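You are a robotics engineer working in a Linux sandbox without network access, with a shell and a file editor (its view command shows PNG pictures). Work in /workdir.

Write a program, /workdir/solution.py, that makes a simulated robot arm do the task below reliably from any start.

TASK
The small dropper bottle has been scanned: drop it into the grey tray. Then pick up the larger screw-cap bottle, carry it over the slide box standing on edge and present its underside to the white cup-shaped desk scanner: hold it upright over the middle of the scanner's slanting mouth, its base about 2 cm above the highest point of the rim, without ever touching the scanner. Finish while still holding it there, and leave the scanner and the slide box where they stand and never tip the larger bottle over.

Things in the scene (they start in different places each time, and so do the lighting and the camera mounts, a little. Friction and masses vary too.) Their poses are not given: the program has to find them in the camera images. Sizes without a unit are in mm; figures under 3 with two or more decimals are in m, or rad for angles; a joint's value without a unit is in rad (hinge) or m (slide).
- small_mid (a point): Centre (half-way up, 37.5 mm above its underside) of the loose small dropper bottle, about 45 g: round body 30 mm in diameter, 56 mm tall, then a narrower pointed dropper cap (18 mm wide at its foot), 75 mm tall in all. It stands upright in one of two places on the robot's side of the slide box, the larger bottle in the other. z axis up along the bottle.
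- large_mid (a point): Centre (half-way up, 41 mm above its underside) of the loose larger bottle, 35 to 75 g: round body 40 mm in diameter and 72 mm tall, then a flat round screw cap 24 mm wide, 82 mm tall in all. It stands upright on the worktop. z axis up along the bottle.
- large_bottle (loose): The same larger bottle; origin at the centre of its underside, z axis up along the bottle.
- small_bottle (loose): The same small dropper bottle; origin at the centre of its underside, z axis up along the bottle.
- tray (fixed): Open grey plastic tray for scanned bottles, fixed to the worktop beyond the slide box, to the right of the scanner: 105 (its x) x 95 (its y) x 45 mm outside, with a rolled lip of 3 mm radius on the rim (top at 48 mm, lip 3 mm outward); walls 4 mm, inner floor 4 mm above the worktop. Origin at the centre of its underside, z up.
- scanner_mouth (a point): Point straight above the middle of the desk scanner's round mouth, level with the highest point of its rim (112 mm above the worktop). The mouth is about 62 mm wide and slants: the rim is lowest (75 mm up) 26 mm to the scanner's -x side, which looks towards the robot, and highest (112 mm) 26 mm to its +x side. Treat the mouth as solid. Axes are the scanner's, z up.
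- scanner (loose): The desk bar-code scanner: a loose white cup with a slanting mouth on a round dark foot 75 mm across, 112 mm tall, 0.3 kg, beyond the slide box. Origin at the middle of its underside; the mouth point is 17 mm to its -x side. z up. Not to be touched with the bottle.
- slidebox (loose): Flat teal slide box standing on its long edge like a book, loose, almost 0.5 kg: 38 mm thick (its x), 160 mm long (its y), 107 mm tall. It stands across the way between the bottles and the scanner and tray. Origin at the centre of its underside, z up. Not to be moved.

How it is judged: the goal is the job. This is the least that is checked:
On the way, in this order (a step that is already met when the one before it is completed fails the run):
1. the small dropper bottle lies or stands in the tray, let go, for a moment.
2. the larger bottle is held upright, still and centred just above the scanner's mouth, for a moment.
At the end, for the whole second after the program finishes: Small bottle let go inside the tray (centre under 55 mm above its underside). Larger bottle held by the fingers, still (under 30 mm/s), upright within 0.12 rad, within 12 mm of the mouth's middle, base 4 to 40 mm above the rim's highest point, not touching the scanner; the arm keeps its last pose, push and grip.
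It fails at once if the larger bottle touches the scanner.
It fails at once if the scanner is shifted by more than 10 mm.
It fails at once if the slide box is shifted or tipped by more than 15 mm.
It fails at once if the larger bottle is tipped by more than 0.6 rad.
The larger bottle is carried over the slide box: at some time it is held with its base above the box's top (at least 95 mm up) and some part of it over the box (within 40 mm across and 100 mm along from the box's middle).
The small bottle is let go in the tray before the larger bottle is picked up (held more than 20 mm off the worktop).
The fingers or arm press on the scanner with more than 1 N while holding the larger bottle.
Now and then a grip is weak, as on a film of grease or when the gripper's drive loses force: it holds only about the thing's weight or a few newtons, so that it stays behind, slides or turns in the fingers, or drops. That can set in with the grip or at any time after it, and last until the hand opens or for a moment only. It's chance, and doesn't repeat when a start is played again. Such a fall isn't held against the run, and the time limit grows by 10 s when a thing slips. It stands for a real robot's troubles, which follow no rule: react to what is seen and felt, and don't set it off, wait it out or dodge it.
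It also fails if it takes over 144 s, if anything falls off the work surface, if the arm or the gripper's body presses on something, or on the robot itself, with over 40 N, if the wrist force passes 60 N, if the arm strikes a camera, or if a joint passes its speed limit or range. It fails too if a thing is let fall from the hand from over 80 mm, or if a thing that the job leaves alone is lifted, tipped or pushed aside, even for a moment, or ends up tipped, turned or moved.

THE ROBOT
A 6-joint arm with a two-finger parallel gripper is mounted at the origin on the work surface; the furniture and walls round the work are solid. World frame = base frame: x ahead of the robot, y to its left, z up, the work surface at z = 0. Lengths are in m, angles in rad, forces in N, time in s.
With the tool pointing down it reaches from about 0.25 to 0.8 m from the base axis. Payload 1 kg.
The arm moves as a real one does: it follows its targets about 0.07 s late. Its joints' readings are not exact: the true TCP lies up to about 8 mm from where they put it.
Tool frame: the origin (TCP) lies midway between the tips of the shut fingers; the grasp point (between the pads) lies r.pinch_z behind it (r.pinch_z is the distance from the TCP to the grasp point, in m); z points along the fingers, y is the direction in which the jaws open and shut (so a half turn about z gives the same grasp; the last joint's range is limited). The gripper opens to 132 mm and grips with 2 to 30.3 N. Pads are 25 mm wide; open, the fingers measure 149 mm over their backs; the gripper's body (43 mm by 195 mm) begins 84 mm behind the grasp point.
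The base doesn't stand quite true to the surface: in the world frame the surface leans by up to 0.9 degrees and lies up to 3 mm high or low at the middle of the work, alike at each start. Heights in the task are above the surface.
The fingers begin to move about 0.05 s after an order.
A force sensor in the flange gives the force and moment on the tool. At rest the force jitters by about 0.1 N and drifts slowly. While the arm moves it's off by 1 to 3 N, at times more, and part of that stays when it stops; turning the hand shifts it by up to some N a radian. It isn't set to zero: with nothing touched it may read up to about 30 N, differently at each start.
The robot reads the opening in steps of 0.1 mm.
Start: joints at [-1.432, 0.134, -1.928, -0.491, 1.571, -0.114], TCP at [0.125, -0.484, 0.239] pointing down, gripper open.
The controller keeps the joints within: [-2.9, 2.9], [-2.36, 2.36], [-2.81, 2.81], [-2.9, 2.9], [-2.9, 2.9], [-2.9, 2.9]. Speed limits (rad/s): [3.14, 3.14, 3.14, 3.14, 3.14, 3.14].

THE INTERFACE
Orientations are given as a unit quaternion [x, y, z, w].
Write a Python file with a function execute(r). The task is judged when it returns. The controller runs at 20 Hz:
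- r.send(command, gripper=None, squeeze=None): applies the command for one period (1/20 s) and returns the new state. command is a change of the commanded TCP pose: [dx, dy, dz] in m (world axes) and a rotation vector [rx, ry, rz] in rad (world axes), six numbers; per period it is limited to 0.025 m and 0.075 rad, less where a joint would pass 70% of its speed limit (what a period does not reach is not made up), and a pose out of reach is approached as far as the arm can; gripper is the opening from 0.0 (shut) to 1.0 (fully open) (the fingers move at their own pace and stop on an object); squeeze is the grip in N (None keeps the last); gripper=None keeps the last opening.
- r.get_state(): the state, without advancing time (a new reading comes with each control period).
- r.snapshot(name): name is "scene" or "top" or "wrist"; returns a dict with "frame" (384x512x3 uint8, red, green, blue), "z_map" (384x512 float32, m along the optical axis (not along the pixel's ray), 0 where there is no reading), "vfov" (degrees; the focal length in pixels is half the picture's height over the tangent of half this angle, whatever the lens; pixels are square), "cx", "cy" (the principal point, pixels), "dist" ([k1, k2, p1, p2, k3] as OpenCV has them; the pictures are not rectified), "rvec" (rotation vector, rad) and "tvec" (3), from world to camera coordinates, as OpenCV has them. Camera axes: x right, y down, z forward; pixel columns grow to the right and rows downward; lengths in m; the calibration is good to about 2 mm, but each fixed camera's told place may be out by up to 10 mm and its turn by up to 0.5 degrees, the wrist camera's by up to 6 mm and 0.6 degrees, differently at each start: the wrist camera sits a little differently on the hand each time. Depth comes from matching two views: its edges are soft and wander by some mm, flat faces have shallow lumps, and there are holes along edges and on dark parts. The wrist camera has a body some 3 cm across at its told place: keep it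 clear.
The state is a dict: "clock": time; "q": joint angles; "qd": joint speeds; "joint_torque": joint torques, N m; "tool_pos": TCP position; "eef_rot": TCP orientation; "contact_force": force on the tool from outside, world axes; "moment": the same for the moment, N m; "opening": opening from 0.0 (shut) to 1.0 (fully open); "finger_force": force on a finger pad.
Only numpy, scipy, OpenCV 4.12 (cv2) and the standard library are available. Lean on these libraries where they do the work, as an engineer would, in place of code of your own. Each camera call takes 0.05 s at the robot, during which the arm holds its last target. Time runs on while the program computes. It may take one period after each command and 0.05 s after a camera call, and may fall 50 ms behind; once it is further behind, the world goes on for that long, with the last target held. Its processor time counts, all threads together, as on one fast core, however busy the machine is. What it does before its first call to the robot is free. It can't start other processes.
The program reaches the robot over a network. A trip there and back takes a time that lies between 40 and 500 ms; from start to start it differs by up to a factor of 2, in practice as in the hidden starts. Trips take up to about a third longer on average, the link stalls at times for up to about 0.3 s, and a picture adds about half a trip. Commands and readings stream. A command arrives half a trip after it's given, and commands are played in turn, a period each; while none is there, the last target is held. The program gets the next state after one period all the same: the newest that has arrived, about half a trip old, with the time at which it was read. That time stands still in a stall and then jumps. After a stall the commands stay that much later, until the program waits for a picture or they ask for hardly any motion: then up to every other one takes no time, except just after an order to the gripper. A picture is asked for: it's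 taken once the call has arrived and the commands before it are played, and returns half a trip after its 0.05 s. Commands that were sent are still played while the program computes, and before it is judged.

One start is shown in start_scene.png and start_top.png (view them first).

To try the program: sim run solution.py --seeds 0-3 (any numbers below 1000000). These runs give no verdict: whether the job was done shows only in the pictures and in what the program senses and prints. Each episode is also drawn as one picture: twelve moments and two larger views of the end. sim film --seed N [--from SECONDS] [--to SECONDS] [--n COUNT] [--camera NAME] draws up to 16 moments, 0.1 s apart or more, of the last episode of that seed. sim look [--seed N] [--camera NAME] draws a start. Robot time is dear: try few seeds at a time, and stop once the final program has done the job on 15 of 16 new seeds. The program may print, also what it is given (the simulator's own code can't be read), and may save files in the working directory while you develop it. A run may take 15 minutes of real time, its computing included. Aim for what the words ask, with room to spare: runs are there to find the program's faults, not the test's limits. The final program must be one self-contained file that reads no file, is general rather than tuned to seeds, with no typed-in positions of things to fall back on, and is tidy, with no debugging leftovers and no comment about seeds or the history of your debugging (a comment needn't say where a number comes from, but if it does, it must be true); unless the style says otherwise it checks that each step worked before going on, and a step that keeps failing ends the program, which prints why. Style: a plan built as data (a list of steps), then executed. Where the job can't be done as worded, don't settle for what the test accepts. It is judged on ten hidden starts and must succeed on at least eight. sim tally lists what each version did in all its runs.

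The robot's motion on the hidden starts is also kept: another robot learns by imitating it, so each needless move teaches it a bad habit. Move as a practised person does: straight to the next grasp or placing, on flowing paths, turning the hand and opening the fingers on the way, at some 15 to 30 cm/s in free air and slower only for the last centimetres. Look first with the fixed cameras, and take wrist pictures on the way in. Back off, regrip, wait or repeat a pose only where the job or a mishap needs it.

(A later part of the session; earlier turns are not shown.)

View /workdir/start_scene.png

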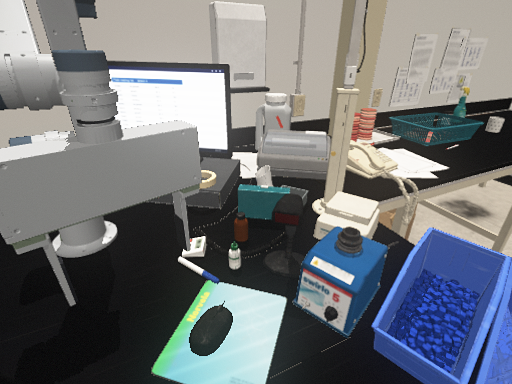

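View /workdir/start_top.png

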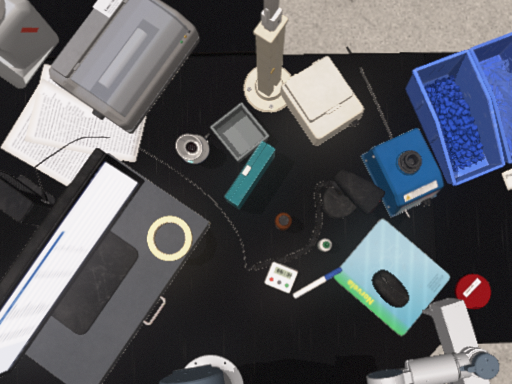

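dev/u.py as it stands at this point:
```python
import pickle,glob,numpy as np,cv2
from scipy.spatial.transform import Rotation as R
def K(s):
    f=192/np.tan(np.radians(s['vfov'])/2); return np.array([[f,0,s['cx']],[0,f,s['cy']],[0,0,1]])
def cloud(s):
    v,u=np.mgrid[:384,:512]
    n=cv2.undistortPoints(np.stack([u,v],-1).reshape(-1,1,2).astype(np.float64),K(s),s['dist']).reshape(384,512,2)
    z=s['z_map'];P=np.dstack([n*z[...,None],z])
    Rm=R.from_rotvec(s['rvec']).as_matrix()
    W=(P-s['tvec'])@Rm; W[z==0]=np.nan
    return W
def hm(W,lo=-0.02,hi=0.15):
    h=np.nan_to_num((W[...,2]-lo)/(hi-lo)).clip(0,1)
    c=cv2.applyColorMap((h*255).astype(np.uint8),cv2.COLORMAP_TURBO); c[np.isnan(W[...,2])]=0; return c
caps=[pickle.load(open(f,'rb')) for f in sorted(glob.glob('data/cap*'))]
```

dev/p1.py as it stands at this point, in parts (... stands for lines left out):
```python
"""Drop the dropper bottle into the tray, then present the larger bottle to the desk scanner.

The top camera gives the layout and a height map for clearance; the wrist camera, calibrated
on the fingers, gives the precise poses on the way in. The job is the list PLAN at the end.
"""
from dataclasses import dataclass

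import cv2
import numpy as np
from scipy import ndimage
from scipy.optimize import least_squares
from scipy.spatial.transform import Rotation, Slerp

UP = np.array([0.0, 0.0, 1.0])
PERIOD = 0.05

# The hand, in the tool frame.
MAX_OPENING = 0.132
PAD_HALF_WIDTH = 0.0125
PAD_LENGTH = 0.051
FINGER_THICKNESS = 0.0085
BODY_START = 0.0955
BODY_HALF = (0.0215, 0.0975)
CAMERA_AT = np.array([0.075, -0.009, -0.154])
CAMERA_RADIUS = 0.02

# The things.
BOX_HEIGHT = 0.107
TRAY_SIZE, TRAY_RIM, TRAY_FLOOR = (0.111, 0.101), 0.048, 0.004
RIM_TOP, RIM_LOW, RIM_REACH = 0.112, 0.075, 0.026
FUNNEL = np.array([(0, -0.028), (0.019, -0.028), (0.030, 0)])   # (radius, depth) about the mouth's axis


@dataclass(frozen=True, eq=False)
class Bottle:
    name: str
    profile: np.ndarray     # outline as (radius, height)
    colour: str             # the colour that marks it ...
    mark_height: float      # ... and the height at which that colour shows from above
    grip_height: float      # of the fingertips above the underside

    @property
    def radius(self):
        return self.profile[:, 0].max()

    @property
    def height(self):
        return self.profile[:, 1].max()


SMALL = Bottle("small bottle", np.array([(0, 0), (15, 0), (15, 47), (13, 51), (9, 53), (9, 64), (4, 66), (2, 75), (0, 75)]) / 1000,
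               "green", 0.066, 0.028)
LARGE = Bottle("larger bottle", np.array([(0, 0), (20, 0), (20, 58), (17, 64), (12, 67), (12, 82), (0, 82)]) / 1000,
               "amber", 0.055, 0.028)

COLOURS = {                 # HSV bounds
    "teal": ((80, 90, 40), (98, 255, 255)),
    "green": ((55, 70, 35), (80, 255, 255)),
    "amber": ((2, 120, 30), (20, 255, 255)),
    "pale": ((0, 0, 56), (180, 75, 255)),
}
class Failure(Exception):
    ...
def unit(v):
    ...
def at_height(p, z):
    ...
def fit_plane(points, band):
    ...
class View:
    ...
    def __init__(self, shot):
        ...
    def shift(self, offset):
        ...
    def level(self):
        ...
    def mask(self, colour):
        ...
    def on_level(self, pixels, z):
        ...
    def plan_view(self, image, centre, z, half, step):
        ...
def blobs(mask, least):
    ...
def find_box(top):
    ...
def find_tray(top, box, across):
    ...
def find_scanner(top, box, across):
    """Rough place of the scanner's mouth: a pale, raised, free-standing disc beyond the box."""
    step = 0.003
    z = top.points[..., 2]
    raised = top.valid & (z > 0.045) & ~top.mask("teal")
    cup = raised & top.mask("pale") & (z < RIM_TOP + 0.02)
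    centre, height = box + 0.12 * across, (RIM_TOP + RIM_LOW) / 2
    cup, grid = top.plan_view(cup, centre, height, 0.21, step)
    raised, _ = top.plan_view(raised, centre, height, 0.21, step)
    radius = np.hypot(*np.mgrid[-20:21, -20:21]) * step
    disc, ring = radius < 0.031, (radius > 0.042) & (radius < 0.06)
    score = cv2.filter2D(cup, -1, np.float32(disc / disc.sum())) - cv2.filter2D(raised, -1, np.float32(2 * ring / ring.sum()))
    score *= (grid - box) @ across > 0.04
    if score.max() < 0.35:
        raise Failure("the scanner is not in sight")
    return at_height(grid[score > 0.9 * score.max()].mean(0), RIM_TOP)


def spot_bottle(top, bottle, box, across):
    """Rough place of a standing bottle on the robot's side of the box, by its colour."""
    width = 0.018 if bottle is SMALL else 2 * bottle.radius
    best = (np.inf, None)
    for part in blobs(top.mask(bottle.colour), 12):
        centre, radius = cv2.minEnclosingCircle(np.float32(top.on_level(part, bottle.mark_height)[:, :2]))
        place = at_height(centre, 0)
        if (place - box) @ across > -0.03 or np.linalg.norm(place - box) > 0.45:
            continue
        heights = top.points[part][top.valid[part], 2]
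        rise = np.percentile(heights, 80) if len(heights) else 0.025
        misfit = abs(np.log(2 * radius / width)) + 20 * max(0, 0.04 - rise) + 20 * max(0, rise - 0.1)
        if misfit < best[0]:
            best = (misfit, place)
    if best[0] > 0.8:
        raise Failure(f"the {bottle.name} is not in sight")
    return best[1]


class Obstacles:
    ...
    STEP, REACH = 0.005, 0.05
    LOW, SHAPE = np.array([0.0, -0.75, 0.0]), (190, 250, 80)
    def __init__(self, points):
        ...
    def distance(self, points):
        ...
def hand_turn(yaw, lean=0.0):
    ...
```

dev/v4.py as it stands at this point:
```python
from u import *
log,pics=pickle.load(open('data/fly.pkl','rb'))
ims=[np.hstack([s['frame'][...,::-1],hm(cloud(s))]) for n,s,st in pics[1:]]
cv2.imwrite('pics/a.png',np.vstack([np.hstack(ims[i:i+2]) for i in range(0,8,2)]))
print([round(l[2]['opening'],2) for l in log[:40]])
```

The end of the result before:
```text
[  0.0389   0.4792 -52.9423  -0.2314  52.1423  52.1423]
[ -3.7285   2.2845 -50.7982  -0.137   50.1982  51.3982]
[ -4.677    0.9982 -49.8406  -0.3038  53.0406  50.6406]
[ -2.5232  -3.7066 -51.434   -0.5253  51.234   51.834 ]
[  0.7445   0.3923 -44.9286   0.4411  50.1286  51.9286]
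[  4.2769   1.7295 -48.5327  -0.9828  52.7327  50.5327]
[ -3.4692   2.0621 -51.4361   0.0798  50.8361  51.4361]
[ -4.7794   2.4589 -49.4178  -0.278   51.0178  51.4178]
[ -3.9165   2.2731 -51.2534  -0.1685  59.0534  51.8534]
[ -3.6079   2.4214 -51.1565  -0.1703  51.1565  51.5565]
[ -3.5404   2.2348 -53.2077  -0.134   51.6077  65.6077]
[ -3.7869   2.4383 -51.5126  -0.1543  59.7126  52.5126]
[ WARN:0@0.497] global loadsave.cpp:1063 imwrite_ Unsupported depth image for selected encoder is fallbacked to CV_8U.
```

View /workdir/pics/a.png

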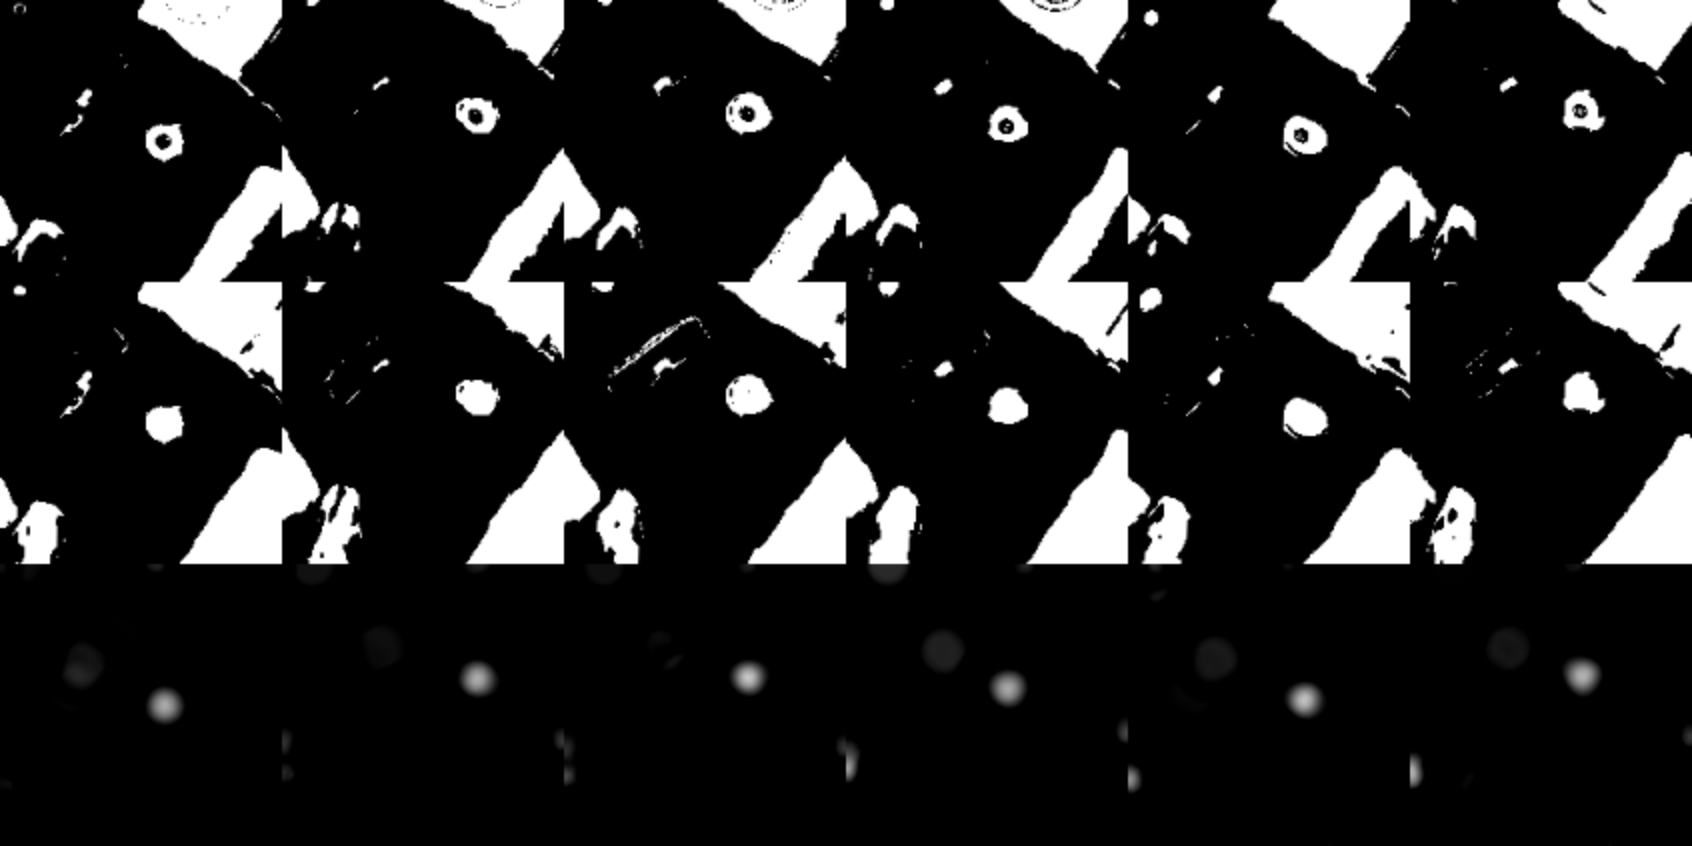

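```bash
cd /workdir; python3 - <<'E'
s=open('dev/p1.py').read()
s=s.replace("PAD_LENGTH = 0.051\n","PAD_LENGTH = 0.0515\n")
s=s.replace("""    score *= (grid - box) @ across > 0.04
    if score.max() < 0.35:""","""    score *= ((grid - box) @ across > 0.04) & (np.linalg.norm((grid - centre)[..., :2], axis=-1) < 0.16)
    if score.max() < 0.3:""")
s=s[:s.index("def spot_bottle")]
s=s.replace("from scipy.optimize","from scipy.interpolate import BSpline\nfrom scipy.optimize").replace("Rotation, Slerp","Rotation")
s=s.replace("from dataclasses import dataclass\n","from dataclasses import dataclass\nfrom typing import Callable\n")
s=s.replace("""    grip_height: float      # of the fingertips above the underside
""","""    grip_height: float      # of the grasp point above the underside
    squeeze: float
""").replace('0.066, 0.028)','0.066, 0.039, 14.0)').replace('0.055, 0.028)','0.055, 0.039, 20.0)')
s=s.replace("# The things.","""# Motion.
SPEED, TURN_RATE, ACCELERATION = 0.28, 1.1, 0.9
LANDING_SPEED = 0.05
MARGIN = 0.025              # room wanted between the hand or its load and anything else
BUMP_FORCE = 15.0
GAP = 0.02                  # between the rim's highest point and the presented bottle
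TRIES = 4

# The things.""")
s+='''def spot_bottle(top, bottle, allowed, lowest):
    """Rough place of a bottle by its colour, where `allowed(place)` and at least `lowest` high; else None."""
    width = 0.018 if bottle is SMALL else 2 * bottle.radius
    best = (0.8, None)
    for part in blobs(top.mask(bottle.colour), 12):
        heights = top.points[part][top.valid[part], 2]
        rise = np.percentile(heights, 80) if len(heights) else 0.03
        level = bottle.mark_height if lowest else np.clip(rise, bottle.radius, 0.1)
        centre, radius = cv2.minEnclosingCircle(np.float32(top.on_level(part, level)[:, :2]))
        misfit = abs(np.log(2 * radius / width)) + 20 * max(0, lowest - rise, rise - 0.12)
        if misfit < best[0] and allowed(at_height(centre, 0)):
            best = (misfit, at_height(centre, 0))
    return best[1]


# ---------------------------------------------------------------- precise poses, from the wrist camera

def thin(points, most=500):
    return points[::len(points) // most + 1].astype(float)


def off_surface(points, profile, origin, axis):
    """Signed distance of points from the surface made by revolving `profile` about an axis."""
    along = (points - origin) @ axis
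    radial = np.linalg.norm(points - origin - along[:, None] * axis, axis=1)
    edges = np.diff(profile, axis=0)
    gaps = np.c_[radial, along][:, None] - profile[:-1]
    gaps = gaps - np.clip((gaps * edges).sum(-1) / (edges ** 2).sum(-1), 0, 1)[..., None] * edges
    lengths = np.linalg.norm(gaps, axis=-1)
    rows, nearest = np.arange(len(points)), lengths.argmin(1)
    gap, edge = gaps[rows, nearest], edges[nearest]
    return np.copysign(lengths[rows, nearest], gap[:, 0] * edge[:, 1] - gap[:, 1] * edge[:, 0])


def fit_surface(points, profile, place, guess):
    """Fit a revolved shape placed by `place(parameters) -> (origin, axis)`; also the share of points on it."""
    for scale in (0.004, 0.001):
        fit = least_squares(lambda v: off_surface(points, profile, *place(v)), guess, loss="cauchy", f_scale=scale,
                            x_scale="jac", ftol=1e-3, max_nfev=15)
        guess = fit.x
    return *place(guess), np.mean(np.abs(fit.fun) < 0.002)


def fit_bottle(points, bottle, base, axis, free):
    """Base, axis and quality of a bottle near a guess; the axis is fitted too if `free`."""
    half = bottle.height / 2
    sideways = np.linalg.svd(axis[None])[2][1:]

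    def place(v):
        direction = unit(axis + v[3:] @ sideways / half) if free else axis
        return v[:3] - half * direction, direction

    return fit_surface(thin(points), bottle.profile, place, np.r_[base + half * axis, [0, 0] if free else []])


def camera_error(points, opening):
    """By how much the wrist camera misplaces the fingers, given its points in the tool frame."""
    x, y, z = points[(points[:, 2] < -0.005) & (points[:, 2] > -0.07) & (np.abs(points[:, 0]) < 0.025)].T

    def middle(values):
        if len(values) < 15:
            raise Failure("the wrist camera does not see the fingers")
        return np.median(values)

    on_pad = (z > -0.04) & (z < -0.015)
    dy = np.mean([middle(y[on_pad & (np.abs(x) < 0.004) & (np.abs(y - side * opening / 2) < 0.01)]) for side in (-1, 1)])
    behind = np.abs(y - dy) - opening / 2
    dx = middle(x[on_pad & (behind > 0.0015) & (behind < 0.005) & (x > 0.003)]) - PAD_HALF_WIDTH
    on_pad_end = (z < -0.04) & (behind > 0.0006) & (behind < 0.0016) & (np.abs(x - dx) < 0.008)
    return np.array([dx, dy, middle(z[on_pad_end]) + PAD_LENGTH])


def worktop_height(view, near):
    """Height of the worktop at a place, as the wrist camera sees it."""
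    points = view.points[::4, ::4][view.free[::4, ::4]]
    points = points[np.linalg.norm((points - near)[:, :2], axis=1) < 0.12]
    if np.sum(np.abs(points[:, 2]) < 0.02) < 100:
        raise Failure("the wrist camera does not see the worktop")
    return fit_plane(points, 0.002) @ at_height(near, 1)


def locate_bottle(view, bottle, near):
    """Base and axis of a bottle that stands or lies near a place."""
    floor = worktop_height(view, near)
    reach = np.linalg.norm((view.points - near)[..., :2], axis=-1)
    above = view.free & (view.points[..., 2] > floor + 0.006) & (reach < 0.08)
    marked = blobs(above & view.mask(bottle.colour), 60)
    if not marked:
        raise Failure(f"the wrist camera does not see the {bottle.name}")
    mark = view.points[max(marked, key=lambda part: len(part[0]))]
    middle = np.median(mark, axis=0)
    if np.percentile(mark[:, 2], 90) > floor + 0.05:
        points = view.points[above & (view.points[..., 2] > floor + 0.022)]
        points = points[np.linalg.norm((points - middle)[:, :2], axis=1) < bottle.radius + 0.018]
        crown = points[points[:, 2] > np.percentile(points[:, 2], 98) - 0.01].mean(0)
        base, axis, quality = fit_bottle(points, bottle, at_height(crown, floor), UP, free=False)
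        if quality > 0.6 and abs(base[2] - floor) < 0.006:
            return at_height(base, floor), axis
    skin = view.mask(bottle.colour) | (view.hsv[..., 2] > 110) & view.mask("pale")
    points = view.points[above & skin]
    points = points[np.linalg.norm(points - middle, axis=1) < (0.07 if bottle is SMALL else 0.045)]
    fits = []
    for heading in np.radians(np.arange(0, 360, 45)):
        axis = np.array([np.cos(heading), np.sin(heading), 0])
        centre = middle - 0.01 * UP - (0.025 if bottle is SMALL else -0.008) * axis
        base = centre - bottle.height / 2 * axis
        close = thin(points[off_surface(points, bottle.profile, base, axis) < 0.015], 200)
        if len(close) > 30:
            base, axis, _ = fit_bottle(close, bottle, base, axis, free=True)
            seen = thin(view.points[above], 3000)
            fits.append((np.sum(np.abs(off_surface(seen, bottle.profile, base, axis)) < 0.0015), base, axis))
    if not fits:
        raise Failure(f"the {bottle.name}'s pose is unclear")
    return max(fits, key=lambda fit: fit[0])[1:]


def locate_held(view, bottle):
    """Base and axis, in the tool frame, of the bottle between the fingers; None if it is not there."""
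    local = view.local
    between = (view.valid & (np.abs(local[..., 1]) < max(view.opening / 2 - 0.003, 0.008))
               & (np.abs(local[..., 0]) < 0.05) & (local[..., 2] > -0.08) & (local[..., 2] < 0.035))
    if between.sum() < 400:
        return None
    points = thin(local[between])
    up = view.turn_of_hand.inv().apply(UP)
    crown = points[points @ up > np.percentile(points @ up, 98) - 0.006].mean(0)
    base, axis, quality = fit_bottle(points, bottle, crown - bottle.height * up, up, free=True)
    return (base, axis) if quality > 0.5 else None


def locate_mouth(view, near):
    """The point over the middle of the scanner's mouth, level with the top of its rim."""
    slant = np.arctan2(RIM_TOP - RIM_LOW, 2 * RIM_REACH)
    floor = worktop_height(view, near)
    height = view.points[..., 2] - floor
    raised = view.free & (height > 0.045) & (height < RIM_TOP + 0.01) & ~view.mask("teal")
    parts = blobs(raised & (np.linalg.norm((view.points - near)[..., :2], axis=-1) < 0.06), 1500)
    if not parts:
        raise Failure("the wrist camera does not see the scanner")
    cup = np.zeros(raised.shape, bool)
    cup[max(parts, key=lambda part: len(part[0]))] = True
    points = view.points[ndimage.binary_erosion(ndimage.binary_fill_holes(cup), iterations=4) & raised]
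    middle = np.median(points, axis=0)
    rise = np.linalg.lstsq(points[:, :2] - middle[:2], points[:, 2] - middle[2], rcond=None)[0]

    def place(v):
        return v[:3], np.array([-np.sin(slant) * np.cos(v[3]), -np.sin(slant) * np.sin(v[3]), np.cos(slant)])

    guess = [*middle[:2], floor + (RIM_TOP + RIM_LOW) / 2, np.arctan2(rise[1], rise[0])]
    centre, _, quality = fit_surface(thin(points, 700), FUNNEL, place, guess)
    rim_top = centre[2] + (RIM_TOP - RIM_LOW) / 2
    if quality < 0.55 or abs(rim_top - floor - RIM_TOP) > 0.007:
        raise Failure("the scanner's mouth is unclear")
    return at_height(centre, (rim_top + floor + RIM_TOP) / 2)


# ---------------------------------------------------------------- clearance and paths
# A pose of the hand is (x, y, z, yaw, lean): fingers down and jaws level, the camera's side
# facing `yaw`, the wrist leant back from that side by `lean`.

def turn_of(pose):
    pose = np.asarray(pose)
    return Rotation.from_euler("ZYX", np.stack([pose[..., 3], -pose[..., 4], np.full(pose.shape[:-1], np.pi)], -1))


def pose_with(local, target, yaw, lean):
    """The pose that puts a point of the tool frame at a target."""
    pose = np.array([0, 0, 0, yaw, lean], float)
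    pose[:3] = target - turn_of(pose).apply(local)
    return pose


def with_z(pose, z):
    return np.r_[pose[:2], z, pose[3:]]


def hand_balls(opening):
    """The hand as rows (x, y, z, radius) in the tool frame. Fingers are let closer to things than the rest."""
    body = [(x, y, -BODY_START - z, 0) for x in (-BODY_HALF[0], BODY_HALF[0])
            for y in np.linspace(-BODY_HALF[1], BODY_HALF[1], 11) for z in (0, 0.03, 0.06)]
    fingers = [(x, side * (opening / 2 + FINGER_THICKNESS), -z, -0.01) for x in (-PAD_HALF_WIDTH, PAD_HALF_WIDTH)
               for side in (-1, 1) for z in (0, 0.03, 0.06)]
    wrist = [(0, 0, -z, 0.04) for z in (0.19, 0.23, 0.27)]
    return np.array([*body, *fingers, *wrist, (*CAMERA_AT, CAMERA_RADIUS)])


def load_balls(bottle, base, axis):
    return np.array([(*(base + h * axis), bottle.radius) for h in np.linspace(0.6 * bottle.radius, bottle.height - 0.015, 4)])


class Obstacles:
    """Distance to whatever stands on the worktop, each thing taken as solid down to the surface."""
    STEP, REACH = 0.005, 0.075
    LOW, SHAPE = np.array([0.0, -0.75, 0.0]), (190, 250, 80)

    def __init__(self, points):
        cells = np.round((points[:, :2] - self.LOW[:2]) / self.STEP).astype(int)
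        inside = ((cells >= 0) & (cells < self.SHAPE[:2])).all(1) & (points[:, 2] > 0.025)
        heights = np.full(self.SHAPE[:2], -1, np.float32)
        np.maximum.at(heights, tuple(cells[inside].T), points[inside, 2])
        flat = np.array([cv2.distanceTransform(np.uint8(heights < (k - 0.5) * self.STEP), cv2.DIST_L2, 3)
                         for k in range(self.SHAPE[2])])
        flat = np.minimum(flat, self.REACH / self.STEP) ** 2
        squared = flat.copy()
        for k in range(1, round(self.REACH / self.STEP)):
            np.minimum(squared[k:], flat[:-k] + k * k, out=squared[k:])
        self.field = np.sqrt(squared).transpose(1, 2, 0) * self.STEP
        self.offset = np.zeros(3)       # from the top camera's coordinates to the arm's
        self.standing = {}              # bottle -> place, for bottles to be steered round

    def clearance(self, poses, balls):
        """The least room round the balls at each pose."""
        points = poses[:, None, :3] + balls[:, :3] @ turn_of(poses).as_matrix().transpose(0, 2, 1) - self.offset
        cells = np.moveaxis((points - self.LOW) / self.STEP, -1, 0)
        room = ndimage.map_coordinates(self.field, cells, order=1, mode="nearest")
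        for bottle, place in self.standing.items():
            beside = np.linalg.norm((points - place)[..., :2], axis=-1) - bottle.radius
            room = np.minimum(room, np.hypot(beside.clip(0), (points[..., 2] - bottle.height).clip(0)))
        return (room - balls[:, 3]).min(1)


def curve(controls, count=200):
    """Poses along a smooth curve that starts and ends along the control polygon and rounds its corners."""
    degree = min(2, len(controls) - 1)
    knots = np.r_[[0] * degree, np.linspace(0, 1, len(controls) - degree + 1), [1] * degree]
    return BSpline(knots, np.array(controls), degree)(np.linspace(0, 1, count))


def timed(path, landing):
    """The path's pose at each period, within the limits of speed and acceleration."""
    scaled = path * np.array([1, 1, 1, SPEED / TURN_RATE, SPEED / TURN_RATE])
    along = np.r_[0, np.cumsum(np.linalg.norm(np.diff(scaled, axis=0), axis=1) + 1e-9)]
    marks = np.linspace(0, along[-1], max(int(along[-1] / 0.002), 8))
    step = marks[1]
    even = np.array([np.interp(marks, along, column) for column in scaled.T]).T
    bend = np.linalg.norm(np.diff(even, 2, axis=0), axis=1) / step ** 2
    speed = np.r_[0, np.minimum(SPEED, np.sqrt(1.5 * ACCELERATION / (bend + 1e-6))), 0]
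    if landing:
        speed = np.minimum(speed, LANDING_SPEED + 3.5 * (marks[-1] - marks))
    for order in (speed, speed[::-1]):
        for i in range(1, len(order)):
            order[i] = min(order[i], np.sqrt(order[i - 1] ** 2 + 2 * ACCELERATION * step))
    times = np.r_[0, np.cumsum(2 * step / (speed[1:] + speed[:-1]))]
    reached = np.interp(np.arange(-1, times[-1] / PERIOD + 3) * PERIOD, times, marks)
    reached = np.convolve(reached, np.ones(3) / 3, "valid")
    return np.array([np.interp(reached, along, column) for column in path.T]).T


# ---------------------------------------------------------------- the arm

class Slip(Failure):
    """The bottle has moved in the fingers or left them."""


class Arm:
    """Streams poses to the robot and watches the grip and the wrist force."""

    def __init__(self, robot):
        self.robot = robot
        self.state = robot.get_state()
        self.pose = self.read_pose(0.0)
        self.camera_error = None
        self.grip_width = None          # the opening at which a bottle is held

    @property
    def opening(self):
        return self.state["opening"] * MAX_OPENING

    def read_pose(self, yaw_near):
        matrix = Rotation.from_quat(self.state["eef_rot"]).as_matrix()
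        yaw = np.arctan2(matrix[0, 1], -matrix[1, 1])
        yaw = yaw_near + (yaw - yaw_near + np.pi) % (2 * np.pi) - np.pi
        return np.r_[self.state["tool_pos"], yaw, np.arctan2(matrix[2, 0], -matrix[2, 2])]

    def send(self, pose, opening=None, squeeze=None):
        turn = (turn_of(pose) * turn_of(self.pose).inv()).as_rotvec()
        self.state = self.robot.send(np.r_[pose[:3] - self.pose[:3], turn], squeeze=squeeze,
                                     gripper=None if opening is None else min(opening / MAX_OPENING, 1.0))
        self.pose = np.array(pose)

    def hold(self, seconds, opening=None):
        for i in range(round(seconds / PERIOD)):
            self.send(self.pose, opening if i == 0 else None)

    def check_grip(self):
        if self.grip_width is not None and abs(self.opening - self.grip_width) > 0.002:
            raise Slip(f"the fingers went from {self.grip_width * 1000:.0f} to {self.opening * 1000:.0f} mm")

    def follow(self, path, landing=False, opening=None):
        """Move along a path, setting the opening on the way; brake if the grip gives or the hand bumps."""
        poses = timed(path, landing)
        rest = self.state["contact_force"]
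        for i, pose in enumerate(poses):
            self.send(pose, opening if i == len(poses) // 3 else None)
            try:
                self.check_grip()
                if np.linalg.norm(self.state["contact_force"] - rest) > BUMP_FORCE:
                    self.follow_back(poses[:i + 1])
                    raise Failure("the hand bumped into something")
            except Slip:
                for ahead in np.minimum(i + np.cumsum([0.75, 0.5, 0.25]), len(poses) - 1):
                    self.send(np.array([np.interp(ahead, np.arange(len(poses)), column) for column in poses.T]))
                raise

    def follow_back(self, poses):
        for pose in timed(poses[:-13:-1], landing=False) if len(poses) > 1 else []:
            self.send(pose)

    def close(self, squeeze):
        """Shut the fingers and wait until they have stopped."""
        self.send(self.pose, 0.0, squeeze)
        for _ in range(60):
            before = self.state
            self.send(self.pose)
            fresh = self.state["clock"] > before["clock"]
            stopped = abs(self.state["opening"] - before["opening"]) * MAX_OPENING < 0.0003
            if fresh and stopped and (self.state["finger_force"] > 1 or self.opening < 0.002):
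                return

    def release(self, opening):
        self.grip_width = None
        self.hold(0.3, opening)

    def picture(self, camera):
        view = View(self.robot.snapshot(camera))
        self.state = self.robot.get_state()
        return view

    def look(self):
        """A wrist picture, corrected for the camera's mounting, with its points in the tool frame too."""
        view = self.picture("wrist")
        if np.linalg.norm(self.state["tool_pos"] - self.pose[:3]) > 0.005:
            self.hold(0.3)
            view = self.picture("wrist")
            self.pose = self.read_pose(self.pose[3])
        view.turn_of_hand, view.opening = Rotation.from_quat(self.state["eef_rot"]), self.opening
        view.local = (view.points - np.float32(self.state["tool_pos"])) @ np.float32(view.turn_of_hand.as_matrix())
        if self.camera_error is None:
            self.camera_error = camera_error(view.local[view.valid], self.opening)
        view.local -= np.float32(self.camera_error)
        view.shift(-view.turn_of_hand.apply(self.camera_error))
        x, y, z = np.moveaxis(np.abs(view.local), -1, 0)
        on_hand = (x < 0.03) & (y < self.opening / 2 + 0.02) & (view.local[..., 2] < 0.008)
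        view.free = view.valid & ~on_hand
        return view


# ---------------------------------------------------------------- the steps

class Job:
    """What is known about the bench, and the steps that act on it."""
    LEANS = np.radians([0, 12, 22])

    def __init__(self, robot):
        self.arm = Arm(robot)
        self.pinch = np.array([0, 0, -robot.pinch_z])
        self.places = {}                # bottle -> rough place in the top camera's coordinates
        self.held = None                # (bottle, base, axis), the last two in the tool frame
        self.registered = False

    def to_arm(self, point):
        return point + self.obstacles.offset

    def balls(self, opening):
        return np.vstack([hand_balls(opening), *([load_balls(*self.held)] if self.held else [])])

    def best_pose(self, local, target, opening, leans, prefer=None, yaws=None):
        """The pose with `local` at `target` that has room and is nearest a natural one; and its cost."""
        natural = np.arctan2(target[1], target[0])
        prefer = natural if prefer is None else prefer
        yaws = prefer + np.radians(np.arange(-140, 141, 5)) if yaws is None else yaws
        yaws = natural + (np.asarray(yaws) - natural + np.pi) % (2 * np.pi) - np.pi
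        poses = np.array([(0, 0, 0, yaw, lean) for yaw in yaws if abs(yaw - natural) < 2.6 for lean in leans])
        poses[:, :3] = target - turn_of(poses).apply(local)
        room = self.obstacles.clearance(poses, hand_balls(opening))
        cost = 150 * (MARGIN - room).clip(0) + 0.6 * np.abs(poses[:, 3] - prefer) + 1.5 * np.abs(poses[:, 4])
        if room[cost.argmin()] < 0.005:
            cost += 1000 * (room < 0.005)
        return poses[cost.argmin()], cost.min()

    def route(self, goal, rise=0.0, sink=0.0, cruise=0.0, via=None):
        """The lowest clear curve to a goal that starts `rise` straight up and ends `sink` straight down."""
        start, balls = self.arm.pose, self.balls(max(self.arm.opening, 0.04))
        best = (-np.inf, None)
        for extra in np.arange(0, 0.16, 0.015):
            level = max(cruise, goal[2] + sink, start[2] + rise if rise else 0) + extra
            leave, arrive = with_z(start, max(level, start[2])), with_z(goal, level)
            span = np.linalg.norm((goal - start)[:2])
            controls = [start]
            if rise or extra:
                controls += [with_z(start, min(start[2] + max(2 * rise - (leave[2] - start[2]), 0), leave[2])), leave]
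            if via is not None:
                controls.append(np.r_[via[:2], level, (start[3:] + goal[3:]) / 2])
            elif span > 0.2 and sink and rise:
                controls += [leave + (arrive - leave) * share for share in (0.3, 0.7)]
            if level > goal[2]:
                controls += [arrive, with_z(goal, min(goal[2] + max(2 * sink - (level - goal[2]), 0), level))]
            controls.append(goal)
            path = curve([c for i, c in enumerate(controls) if i == 0 or np.abs(c - controls[i - 1]).max() > 1e-6] + [goal] * (len(controls) < 2))
            room = self.obstacles.clearance(path[::3], balls)
            moved = np.minimum(np.linalg.norm((path[::3] - start)[:, :2], axis=1), np.linalg.norm((path[::3] - goal)[:, :2], axis=1))
            spare = (room - np.minimum(MARGIN, 2 * moved))[moved > 0.004].min(initial=0)
            if spare > -0.005:
                return path
            if spare > best[0] + 0.002:
                best = (spare, path)
        if best[0] < 0.005 - MARGIN:
            raise Failure("no clear path")
        return best[1]

    def survey(self):
        top = self.arm.picture("top")
        top.level()
        self.box, self.along, self.across = find_box(top)
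        self.tray = find_tray(top, self.box, self.across)
        self.scanner = find_scanner(top, self.box, self.across)
        for bottle in (SMALL, LARGE):
            self.places[bottle] = spot_bottle(
                top, bottle, lambda p: (p - self.box) @ self.across < -0.03 and np.linalg.norm(p - self.box) < 0.45, 0.04)
            if self.places[bottle] is None:
                raise Failure(f"the {bottle.name} is not in sight")
        self.first_top, self.homes, self.start = top, dict(self.places), self.arm.pose
        points = top.points[top.valid]
        reach = self.arm.pose[:2]
        nearest = np.clip(points[:, :2] @ reach / (reach @ reach), 0, 1)[:, None] * reach
        keep = np.linalg.norm(points[:, :2] - nearest, axis=1) > 0.16
        for place in self.places.values():
            keep &= np.linalg.norm((points - place)[:, :2], axis=1) > 0.035
        box_top = [self.box + a * self.along + b * self.across + (BOX_HEIGHT + 0.003) * UP
                   for a in np.arange(-0.08, 0.081, 0.004) for b in np.arange(-0.018, 0.019, 0.004)]
        self.obstacles = Obstacles(np.vstack([points[keep], box_top]))
        self.obstacles.standing = dict(self.places)

    def grasp_pose(self, bottle, base, axis, prefer=None, leans=None):
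        """Where to take a bottle; the small one so that the hand will also fit in at the tray."""
        target, opening = base + bottle.grip_height * axis, 2 * bottle.radius + 0.036
        options = []
        for lean in self.LEANS if leans is None else leans:
            pose, cost = self.best_pose(self.pinch, target, opening, [lean], prefer)
            if bottle is SMALL:
                over_tray = self.to_arm(self.tray) + (TRAY_FLOOR + 0.004 + bottle.grip_height) * UP
                cost += self.best_pose(self.pinch, over_tray, 0.046, [lean])[1] - 1.5 * lean
            options.append((cost, pose))
        return min(options, key=lambda option: option[0])[1]

    def approach(self, bottle):
        """Come above the bottle and take its exact pose with the wrist camera."""
        arm = self.arm
        self.obstacles.standing.pop(bottle, None)
        near = self.to_arm(self.places[bottle])
        grasp = self.grasp_pose(bottle, near, UP)
        hover = with_z(grasp, near[2] + bottle.height + 0.035)
        low = arm.pose[2] < hover[2] - 0.01
        arm.follow(self.route(hover, rise=near[2] + 0.085 - arm.pose[2] if low else 0), opening=2 * bottle.radius + 0.036)
        base, axis = locate_bottle(arm.look(), bottle, near)
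        if not self.registered:
            self.obstacles.offset, self.registered = base - self.places[bottle], True
        self.target = (base, axis, self.grasp_pose(bottle, base, axis, grasp[3], [grasp[4]]))

    def grasp(self, bottle):
        arm = self.arm
        base, axis, pose = self.target
        drop = arm.pose[2] - pose[2]
        arm.follow(curve([arm.pose, with_z(pose, pose[2] + 0.8 * drop), with_z(pose, pose[2] + 0.5 * drop), pose]), landing=True)
        arm.close(bottle.squeeze)
        if abs(arm.opening - 2 * bottle.radius) > 0.004:
            raise Failure(f"the fingers closed to {arm.opening * 1000:.0f} mm, not on the {bottle.name}'s body")
        arm.grip_width = arm.opening
        to_tool = turn_of(pose).inv()
        self.held = (bottle, to_tool.apply(base - pose[:3]), to_tool.apply(axis))

    def drop_in_tray(self, bottle):
        arm = self.arm
        _, base, axis = self.held
        opening = 2 * bottle.radius + 0.016
        pose, _ = self.best_pose(base, self.to_arm(self.tray) + (TRAY_FLOOR + 0.004) * UP, opening, [arm.pose[4]])
        arm.follow(self.route(pose, rise=0.065, sink=0.06, cruise=pose[2] + BOX_HEIGHT + 0.025), landing=True)
        arm.release(opening)
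        self.held = None

    def confirm_in_tray(self, bottle):
        top = self.arm.picture("top")
        top.level()
        if spot_bottle(top, bottle, lambda p: np.linalg.norm(p - self.tray) < 0.062, 0) is None:
            raise Failure(f"the {bottle.name} is not in the tray")

    def carry_over_box(self, bottle):
        """Carry the bottle over the box to just short of the scanner, where the mouth is in full view."""
        arm = self.arm
        _, base, _ = self.held
        mouth, box = self.to_arm(self.scanner), self.to_arm(self.box)
        way = unit(at_height(mouth - arm.pose[:3], 0))
        crossing = arm.pose[:3] + way * ((box - arm.pose[:3]) @ self.across) / (way @ self.across)
        via = box + np.clip((crossing - box) @ self.along, -0.05, 0.05) * self.along
        way = unit(at_height(mouth - via, 0))
        heading = np.arctan2(way[1], way[0])
        prefer = np.clip(arm.pose[3], heading - 0.5, heading + 0.5)
        final, _ = self.best_pose(base, mouth + GAP * UP, arm.opening, [arm.pose[4]], prefer)
        short = final + np.r_[-0.06 * way + 0.02 * UP, 0, 0]
        arm.follow(self.route(short, rise=0.07, via=via))
        view = arm.look()
        self.measure_load(view)
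        self.mouth = locate_mouth(view, mouth)

    def measure_load(self, view):
        bottle, base, axis = self.held
        self.arm.check_grip()
        seen = locate_held(view, bottle)
        if seen is None:
            raise Slip(f"the {bottle.name} is not seen in the fingers")
        self.held = (bottle, *seen)

    def present(self, bottle):
        arm = self.arm
        _, base, axis = self.held
        pose = pose_with(base, self.mouth + GAP * UP, *arm.pose[3:])
        arm.follow(curve([arm.pose, with_z(pose, arm.pose[2]), pose]), landing=True)
        arm.hold(0.3)
        self.measure_load(arm.look())


@dataclass(frozen=True)
class Step:
    action: Callable
    bottle: Bottle = None


PLAN = [
    Step(Job.survey),
    Step(Job.approach, SMALL),
    Step(Job.grasp, SMALL),
    Step(Job.drop_in_tray, SMALL),
    Step(Job.approach, LARGE),
    Step(Job.confirm_in_tray, SMALL),
    Step(Job.grasp, LARGE),
    Step(Job.carry_over_box, LARGE),
    Step(Job.present, LARGE),
]


def execute(r):
    job = Job(r)
    for step in PLAN:
        try:
            step.action(job, *([step.bottle] if step.bottle else []))
        except Failure as why:
            print("stopped:", step.action.__name__, why)
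            job.arm.hold(1)
            job.arm.look()
            return
'''
open('solution.py','w').write(s)
E
cat > dev/wrap.py <<'E'

# ---- development wrapper
import pickle as _p, time as _t
_execute=execute
class _R:
    def __init__(s,r): s.r=r; s.pinch_z=r.pinch_z; s.log=[]; s.pics=[]
    def get_state(s): return s.r.get_state()
    def send(s,c,gripper=None,squeeze=None):
        st=s.r.send(c,gripper=gripper,squeeze=squeeze); s.log.append((np.array(c),gripper,st)); return st
    def snapshot(s,n):
        x=s.r.snapshot(n); s.pics.append((n,x,s.r.get_state(),len(s.log))); return x
def _f(x):
    if isinstance(x,(tuple,list)): return '('+', '.join(_f(a) for a in x)+')'
    if isinstance(x,np.ndarray): return str(np.round(x.astype(float),4).tolist())
    if isinstance(x,(float,np.floating)): return '%.3f'%x
    return getattr(x,'name',str(x))
def _trace(name,rr):
    f=globals()[name]
    def g(*a,**k):
        o=f(*a,**k); print('  %5.2f %s %s'%(rr.get_state()['clock'],name,_f(o))); return o
    globals()[name]=g
def execute(r):
    rr=_R(r)
    for n in ('camera_error','locate_bottle','locate_held','locate_mouth'): _trace(n,rr)
    J=[]; i0=Job.__init__
    def i1(s,*a): i0(s,*a); J.append(s)
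    Job.__init__=i1
    c0=Arm.close
    def c1(s,*a):
        c0(s,*a); print('  %5.2f grasp'%s.state['clock'],_f(s.pose[:3]),np.degrees(s.pose[3:]).round(),'w %.1f f %.1f'%(s.opening*1000,s.state['finger_force']))
    Arm.close=c1
    r0=Arm.release
    def r1(s,*a):
        print('  %5.2f release'%s.state['clock'],_f(s.pose[:3]),np.degrees(s.pose[3:]).round()); r0(s,*a)
    Arm.release=r1
    m0=Job.measure_load
    def m1(s,*a,**k):
        print('        expected',_f(s.held[1:])); return m0(s,*a,**k)
    Job.measure_load=m1
    if '_inject' in globals(): _inject(rr,J)
    try: _execute(rr)
    finally:
        j=J[0]; tag='%d'%(_t.time_ns()//1000%10**11)
        print('  end %.1f'%r.get_state()['clock'],tag,'offset',_f(j.obstacles.offset),'scanner',_f(j.to_arm(j.scanner)),'pose',np.degrees(j.arm.pose[3:]).round())
        for n in('scene','top'): rr.snapshot(n)
        _p.dump(dict(log=rr.log,pics=rr.pics,err=j.arm.camera_error,job={k:v for k,v in vars(j).items() if isinstance(v,np.ndarray)},offset=j.obstacles.offset),open('data/run_%s.pkl'%tag,'wb'))
E
cat > dev/go.sh <<'E'
#!/bin/bash
cd /workdir; cat solution.py dev/wrap.py $2 > dev/try.py; sim run dev/try.py --seeds $1
E
chmod +x dev/go.sh
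cat > dev/t3.py <<'E'
from u import *
import sys;sys.path.insert(0,'.')
from solution import *
log,pics=pickle.load(open('data/fly.pkl','rb'))
class Fake:
    pinch_z=.0115
    def __init__(s,x,st): s.x=x;s.st=st
    def get_state(s): return s.st
    def snapshot(s,n): return s.x
import time
for i in(1,2,4,5,6,7):
    n,x,st=pics[i];a=Arm(Fake(x,st));t=time.time();v=a.look();print(i,a.pose.round(3),a.camera_error.round(4),time.time()-t)
    if i<3:
        for b,p in((SMALL,[.36,-.286,0]),(LARGE,[.407,-.199,0])): t=time.time();print(locate_bottle(v,b,np.array(p)),time.time()-t)
    else: t=time.time();print(locate_mouth(v,np.array([.58,.05,.112])),time.time()-t)
for d in caps:
    j=Job(Fake(d['top'],d['state']));t=time.time();j.survey();print(j.scanner.round(3),j.places.values(),time.time()-t)
E
python3 dev/t3.py
```

```text
1 [ 0.33  -0.29   0.131 -0.785  0.352] [-0.0035  0.0021  0.0001] 0.03781890869140625
(array([ 0.35662394, -0.28826251, -0.0049477 ]), array([0., 0., 1.])) 0.02909398078918457
(array([ 0.39963953, -0.20151696, -0.00335606]), array([0., 0., 1.])) 0.021755218505859375
2 [ 0.384 -0.19   0.129 -0.523 -0.001] [-0.0048  0.0025  0.0021] 0.012432575225830078
(array([ 0.35657969, -0.28915409, -0.0037872 ]), array([0., 0., 1.])) 0.022937536239624023
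(array([ 0.39932439, -0.20259351, -0.00235001]), array([0., 0., 1.])) 0.020200490951538086
4 [ 0.62  -0.09   0.171  0.     0.351] [-0.0039  0.0023  0.0003] 0.012706279754638672
Traceback (most recent call last):
  File "/workdir/dev/t3.py", line 15, in <module>
    else: t=time.time();print(locate_mouth(v,np.array([.58,.05,.112])),time.time()-t)
                              ~~~~~~~~~~~~^^^^^^^^^^^^^^^^^^^^^^^^^^^^
  File "/workdir/solution.py", line 359, in locate_mouth
    raise Failure("the scanner's mouth is unclear")
solution.Failure: the scanner's mouth is unclear
```

```bash
cd /workdir; cat > dev/t4.py <<'E'
exec(open('dev/t3.py').read().split('import time')[0])
import solution as S
fs=S.fit_surface;last=[]
def f(p,pr,pl,g):
    o=fs(p,pr,pl,g);print(np.round(g,3),o);last[:]=[p,o];return o
S.fit_surface=f
ims=[]
for i in(4,5,6,7):
    n,x,st=pics[i];a=Arm(Fake(x,st));v=a.look()
    try:print(locate_mouth(v,np.array([.58,.05,.112])),worktop_height(v,np.array([.58,.05,.112])))
    except Failure as e:print(e)
    p,(o,ax,q)=last
    al=(p-o)@ax;r=np.linalg.norm(p-o-al[:,None]*ax,axis=1);im=np.zeros((480,480,3),np.uint8)
    for k in range(0,50,10):cv2.line(im,(k*10,0),(k*10,480),(80,0,0));cv2.line(im,(0,50+k*10),(480,50+k*10),(80,0,0))
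    for a_,b_ in zip(r,al):cv2.circle(im,(int(a_*1e4),int(50-b_*1e4)),1,(255,255,255))
    cv2.polylines(im,[np.int32(FUNNEL*[1e4,-1e4]+[0,50])],0,(0,0,255))
    e=np.linalg.svd(ax[None])[2][1:];t=np.linspace(0,6.28,30);c=o+.031*(np.cos(t)[:,None]*e[0]+np.sin(t)[:,None]*e[1])
    px=cv2.projectPoints(c-v.eye,x['rvec'],np.zeros(3),v.matrix,v.dist)[0][:,0];m=px.mean(0).astype(int)
    fr=cv2.resize(np.pad(x['frame'],((80,80),(80,80),(0,0)))[m[1]:m[1]+160,m[0]:m[0]+160,::-1],None,fx=3,fy=3)
    for u_ in px:cv2.circle(fr,tuple(((u_-m+80.5)*3).astype(int)),2,(0,0,255),-1)
    ims.append(np.vstack([im,fr]))
cv2.imwrite('pics/a.png',np.hstack(ims))
E
python3 dev/t4.py
```

View /workdir/pics/a.png

```text
[ 0.583  0.044  0.094 -0.443] (array([0.57703175, 0.04833837, 0.086426  ]), array([-0.49622986,  0.29978627,  0.81479084]), np.float64(0.3891472868217054))
the scanner's mouth is unclear
[ 0.581  0.052  0.092 -0.314] (array([0.57100151, 0.05256663, 0.08316633]), array([-0.52405273,  0.24796092,  0.81479084]), np.float64(0.6366366366366366))
the scanner's mouth is unclear
[ 0.578  0.048  0.09  -0.529] (array([0.57142126, 0.05232549, 0.08136547]), array([-0.51190975,  0.27214757,  0.81479084]), np.float64(0.5984126984126984))
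the scanner's mouth is unclear
[ 0.576  0.047  0.092 -0.445] (array([0.57335379, 0.05148586, 0.08528154]), array([-0.49679817,  0.29884354,  0.81479084]), np.float64(0.39970717423133234))
the scanner's mouth is unclear
```

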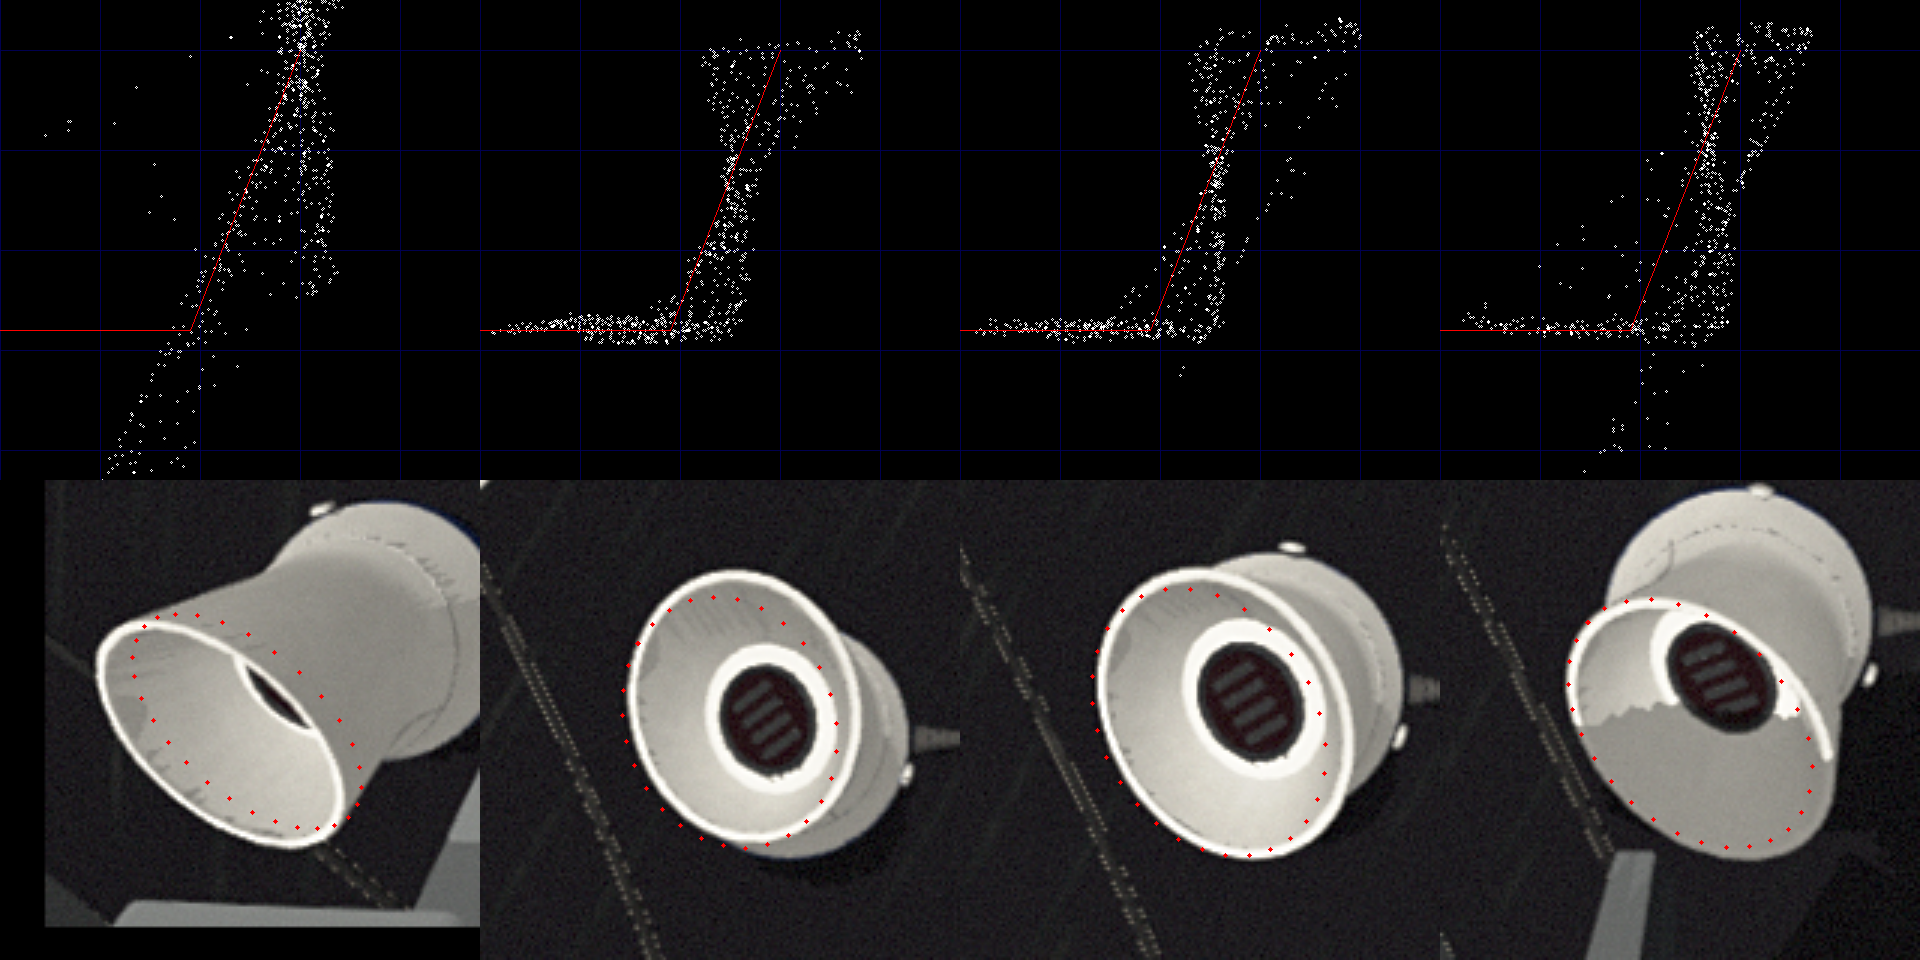

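```bash
cd /workdir; sed -i 's/^FUNNEL = np.array(\[.*\])   #/FUNNEL = np.array([(0, -22), (19, -22), (23.5, -12), (30, -1), (31.5, -1)]) \/ 1000   #/' solution.py; python3 dev/t4.py
```

View /workdir/pics/a.png

```text
[ 0.583  0.044  0.094 -0.443] (array([0.57814631, 0.04803563, 0.08448609]), array([-0.5469282 ,  0.19231598,  0.81479084]), np.float64(0.27906976744186046))
the scanner's mouth is unclear
[ 0.581  0.052  0.092 -0.314] (array([0.57343884, 0.05137456, 0.07795354]), array([-0.5238807 ,  0.24832419,  0.81479084]), np.float64(0.6141141141141141))
the scanner's mouth is unclear
[ 0.578  0.048  0.09  -0.529] (array([0.57288213, 0.05143082, 0.07548312]), array([-0.51312461,  0.26985   ,  0.81479084]), np.float64(0.5634920634920635))
the scanner's mouth is unclear
[ 0.576  0.047  0.092 -0.445] (array([0.5766633 , 0.05104909, 0.08053181]), array([-0.49139225,  0.30765166,  0.81479084]), np.float64(0.3323572474377745))
the scanner's mouth is unclear
```

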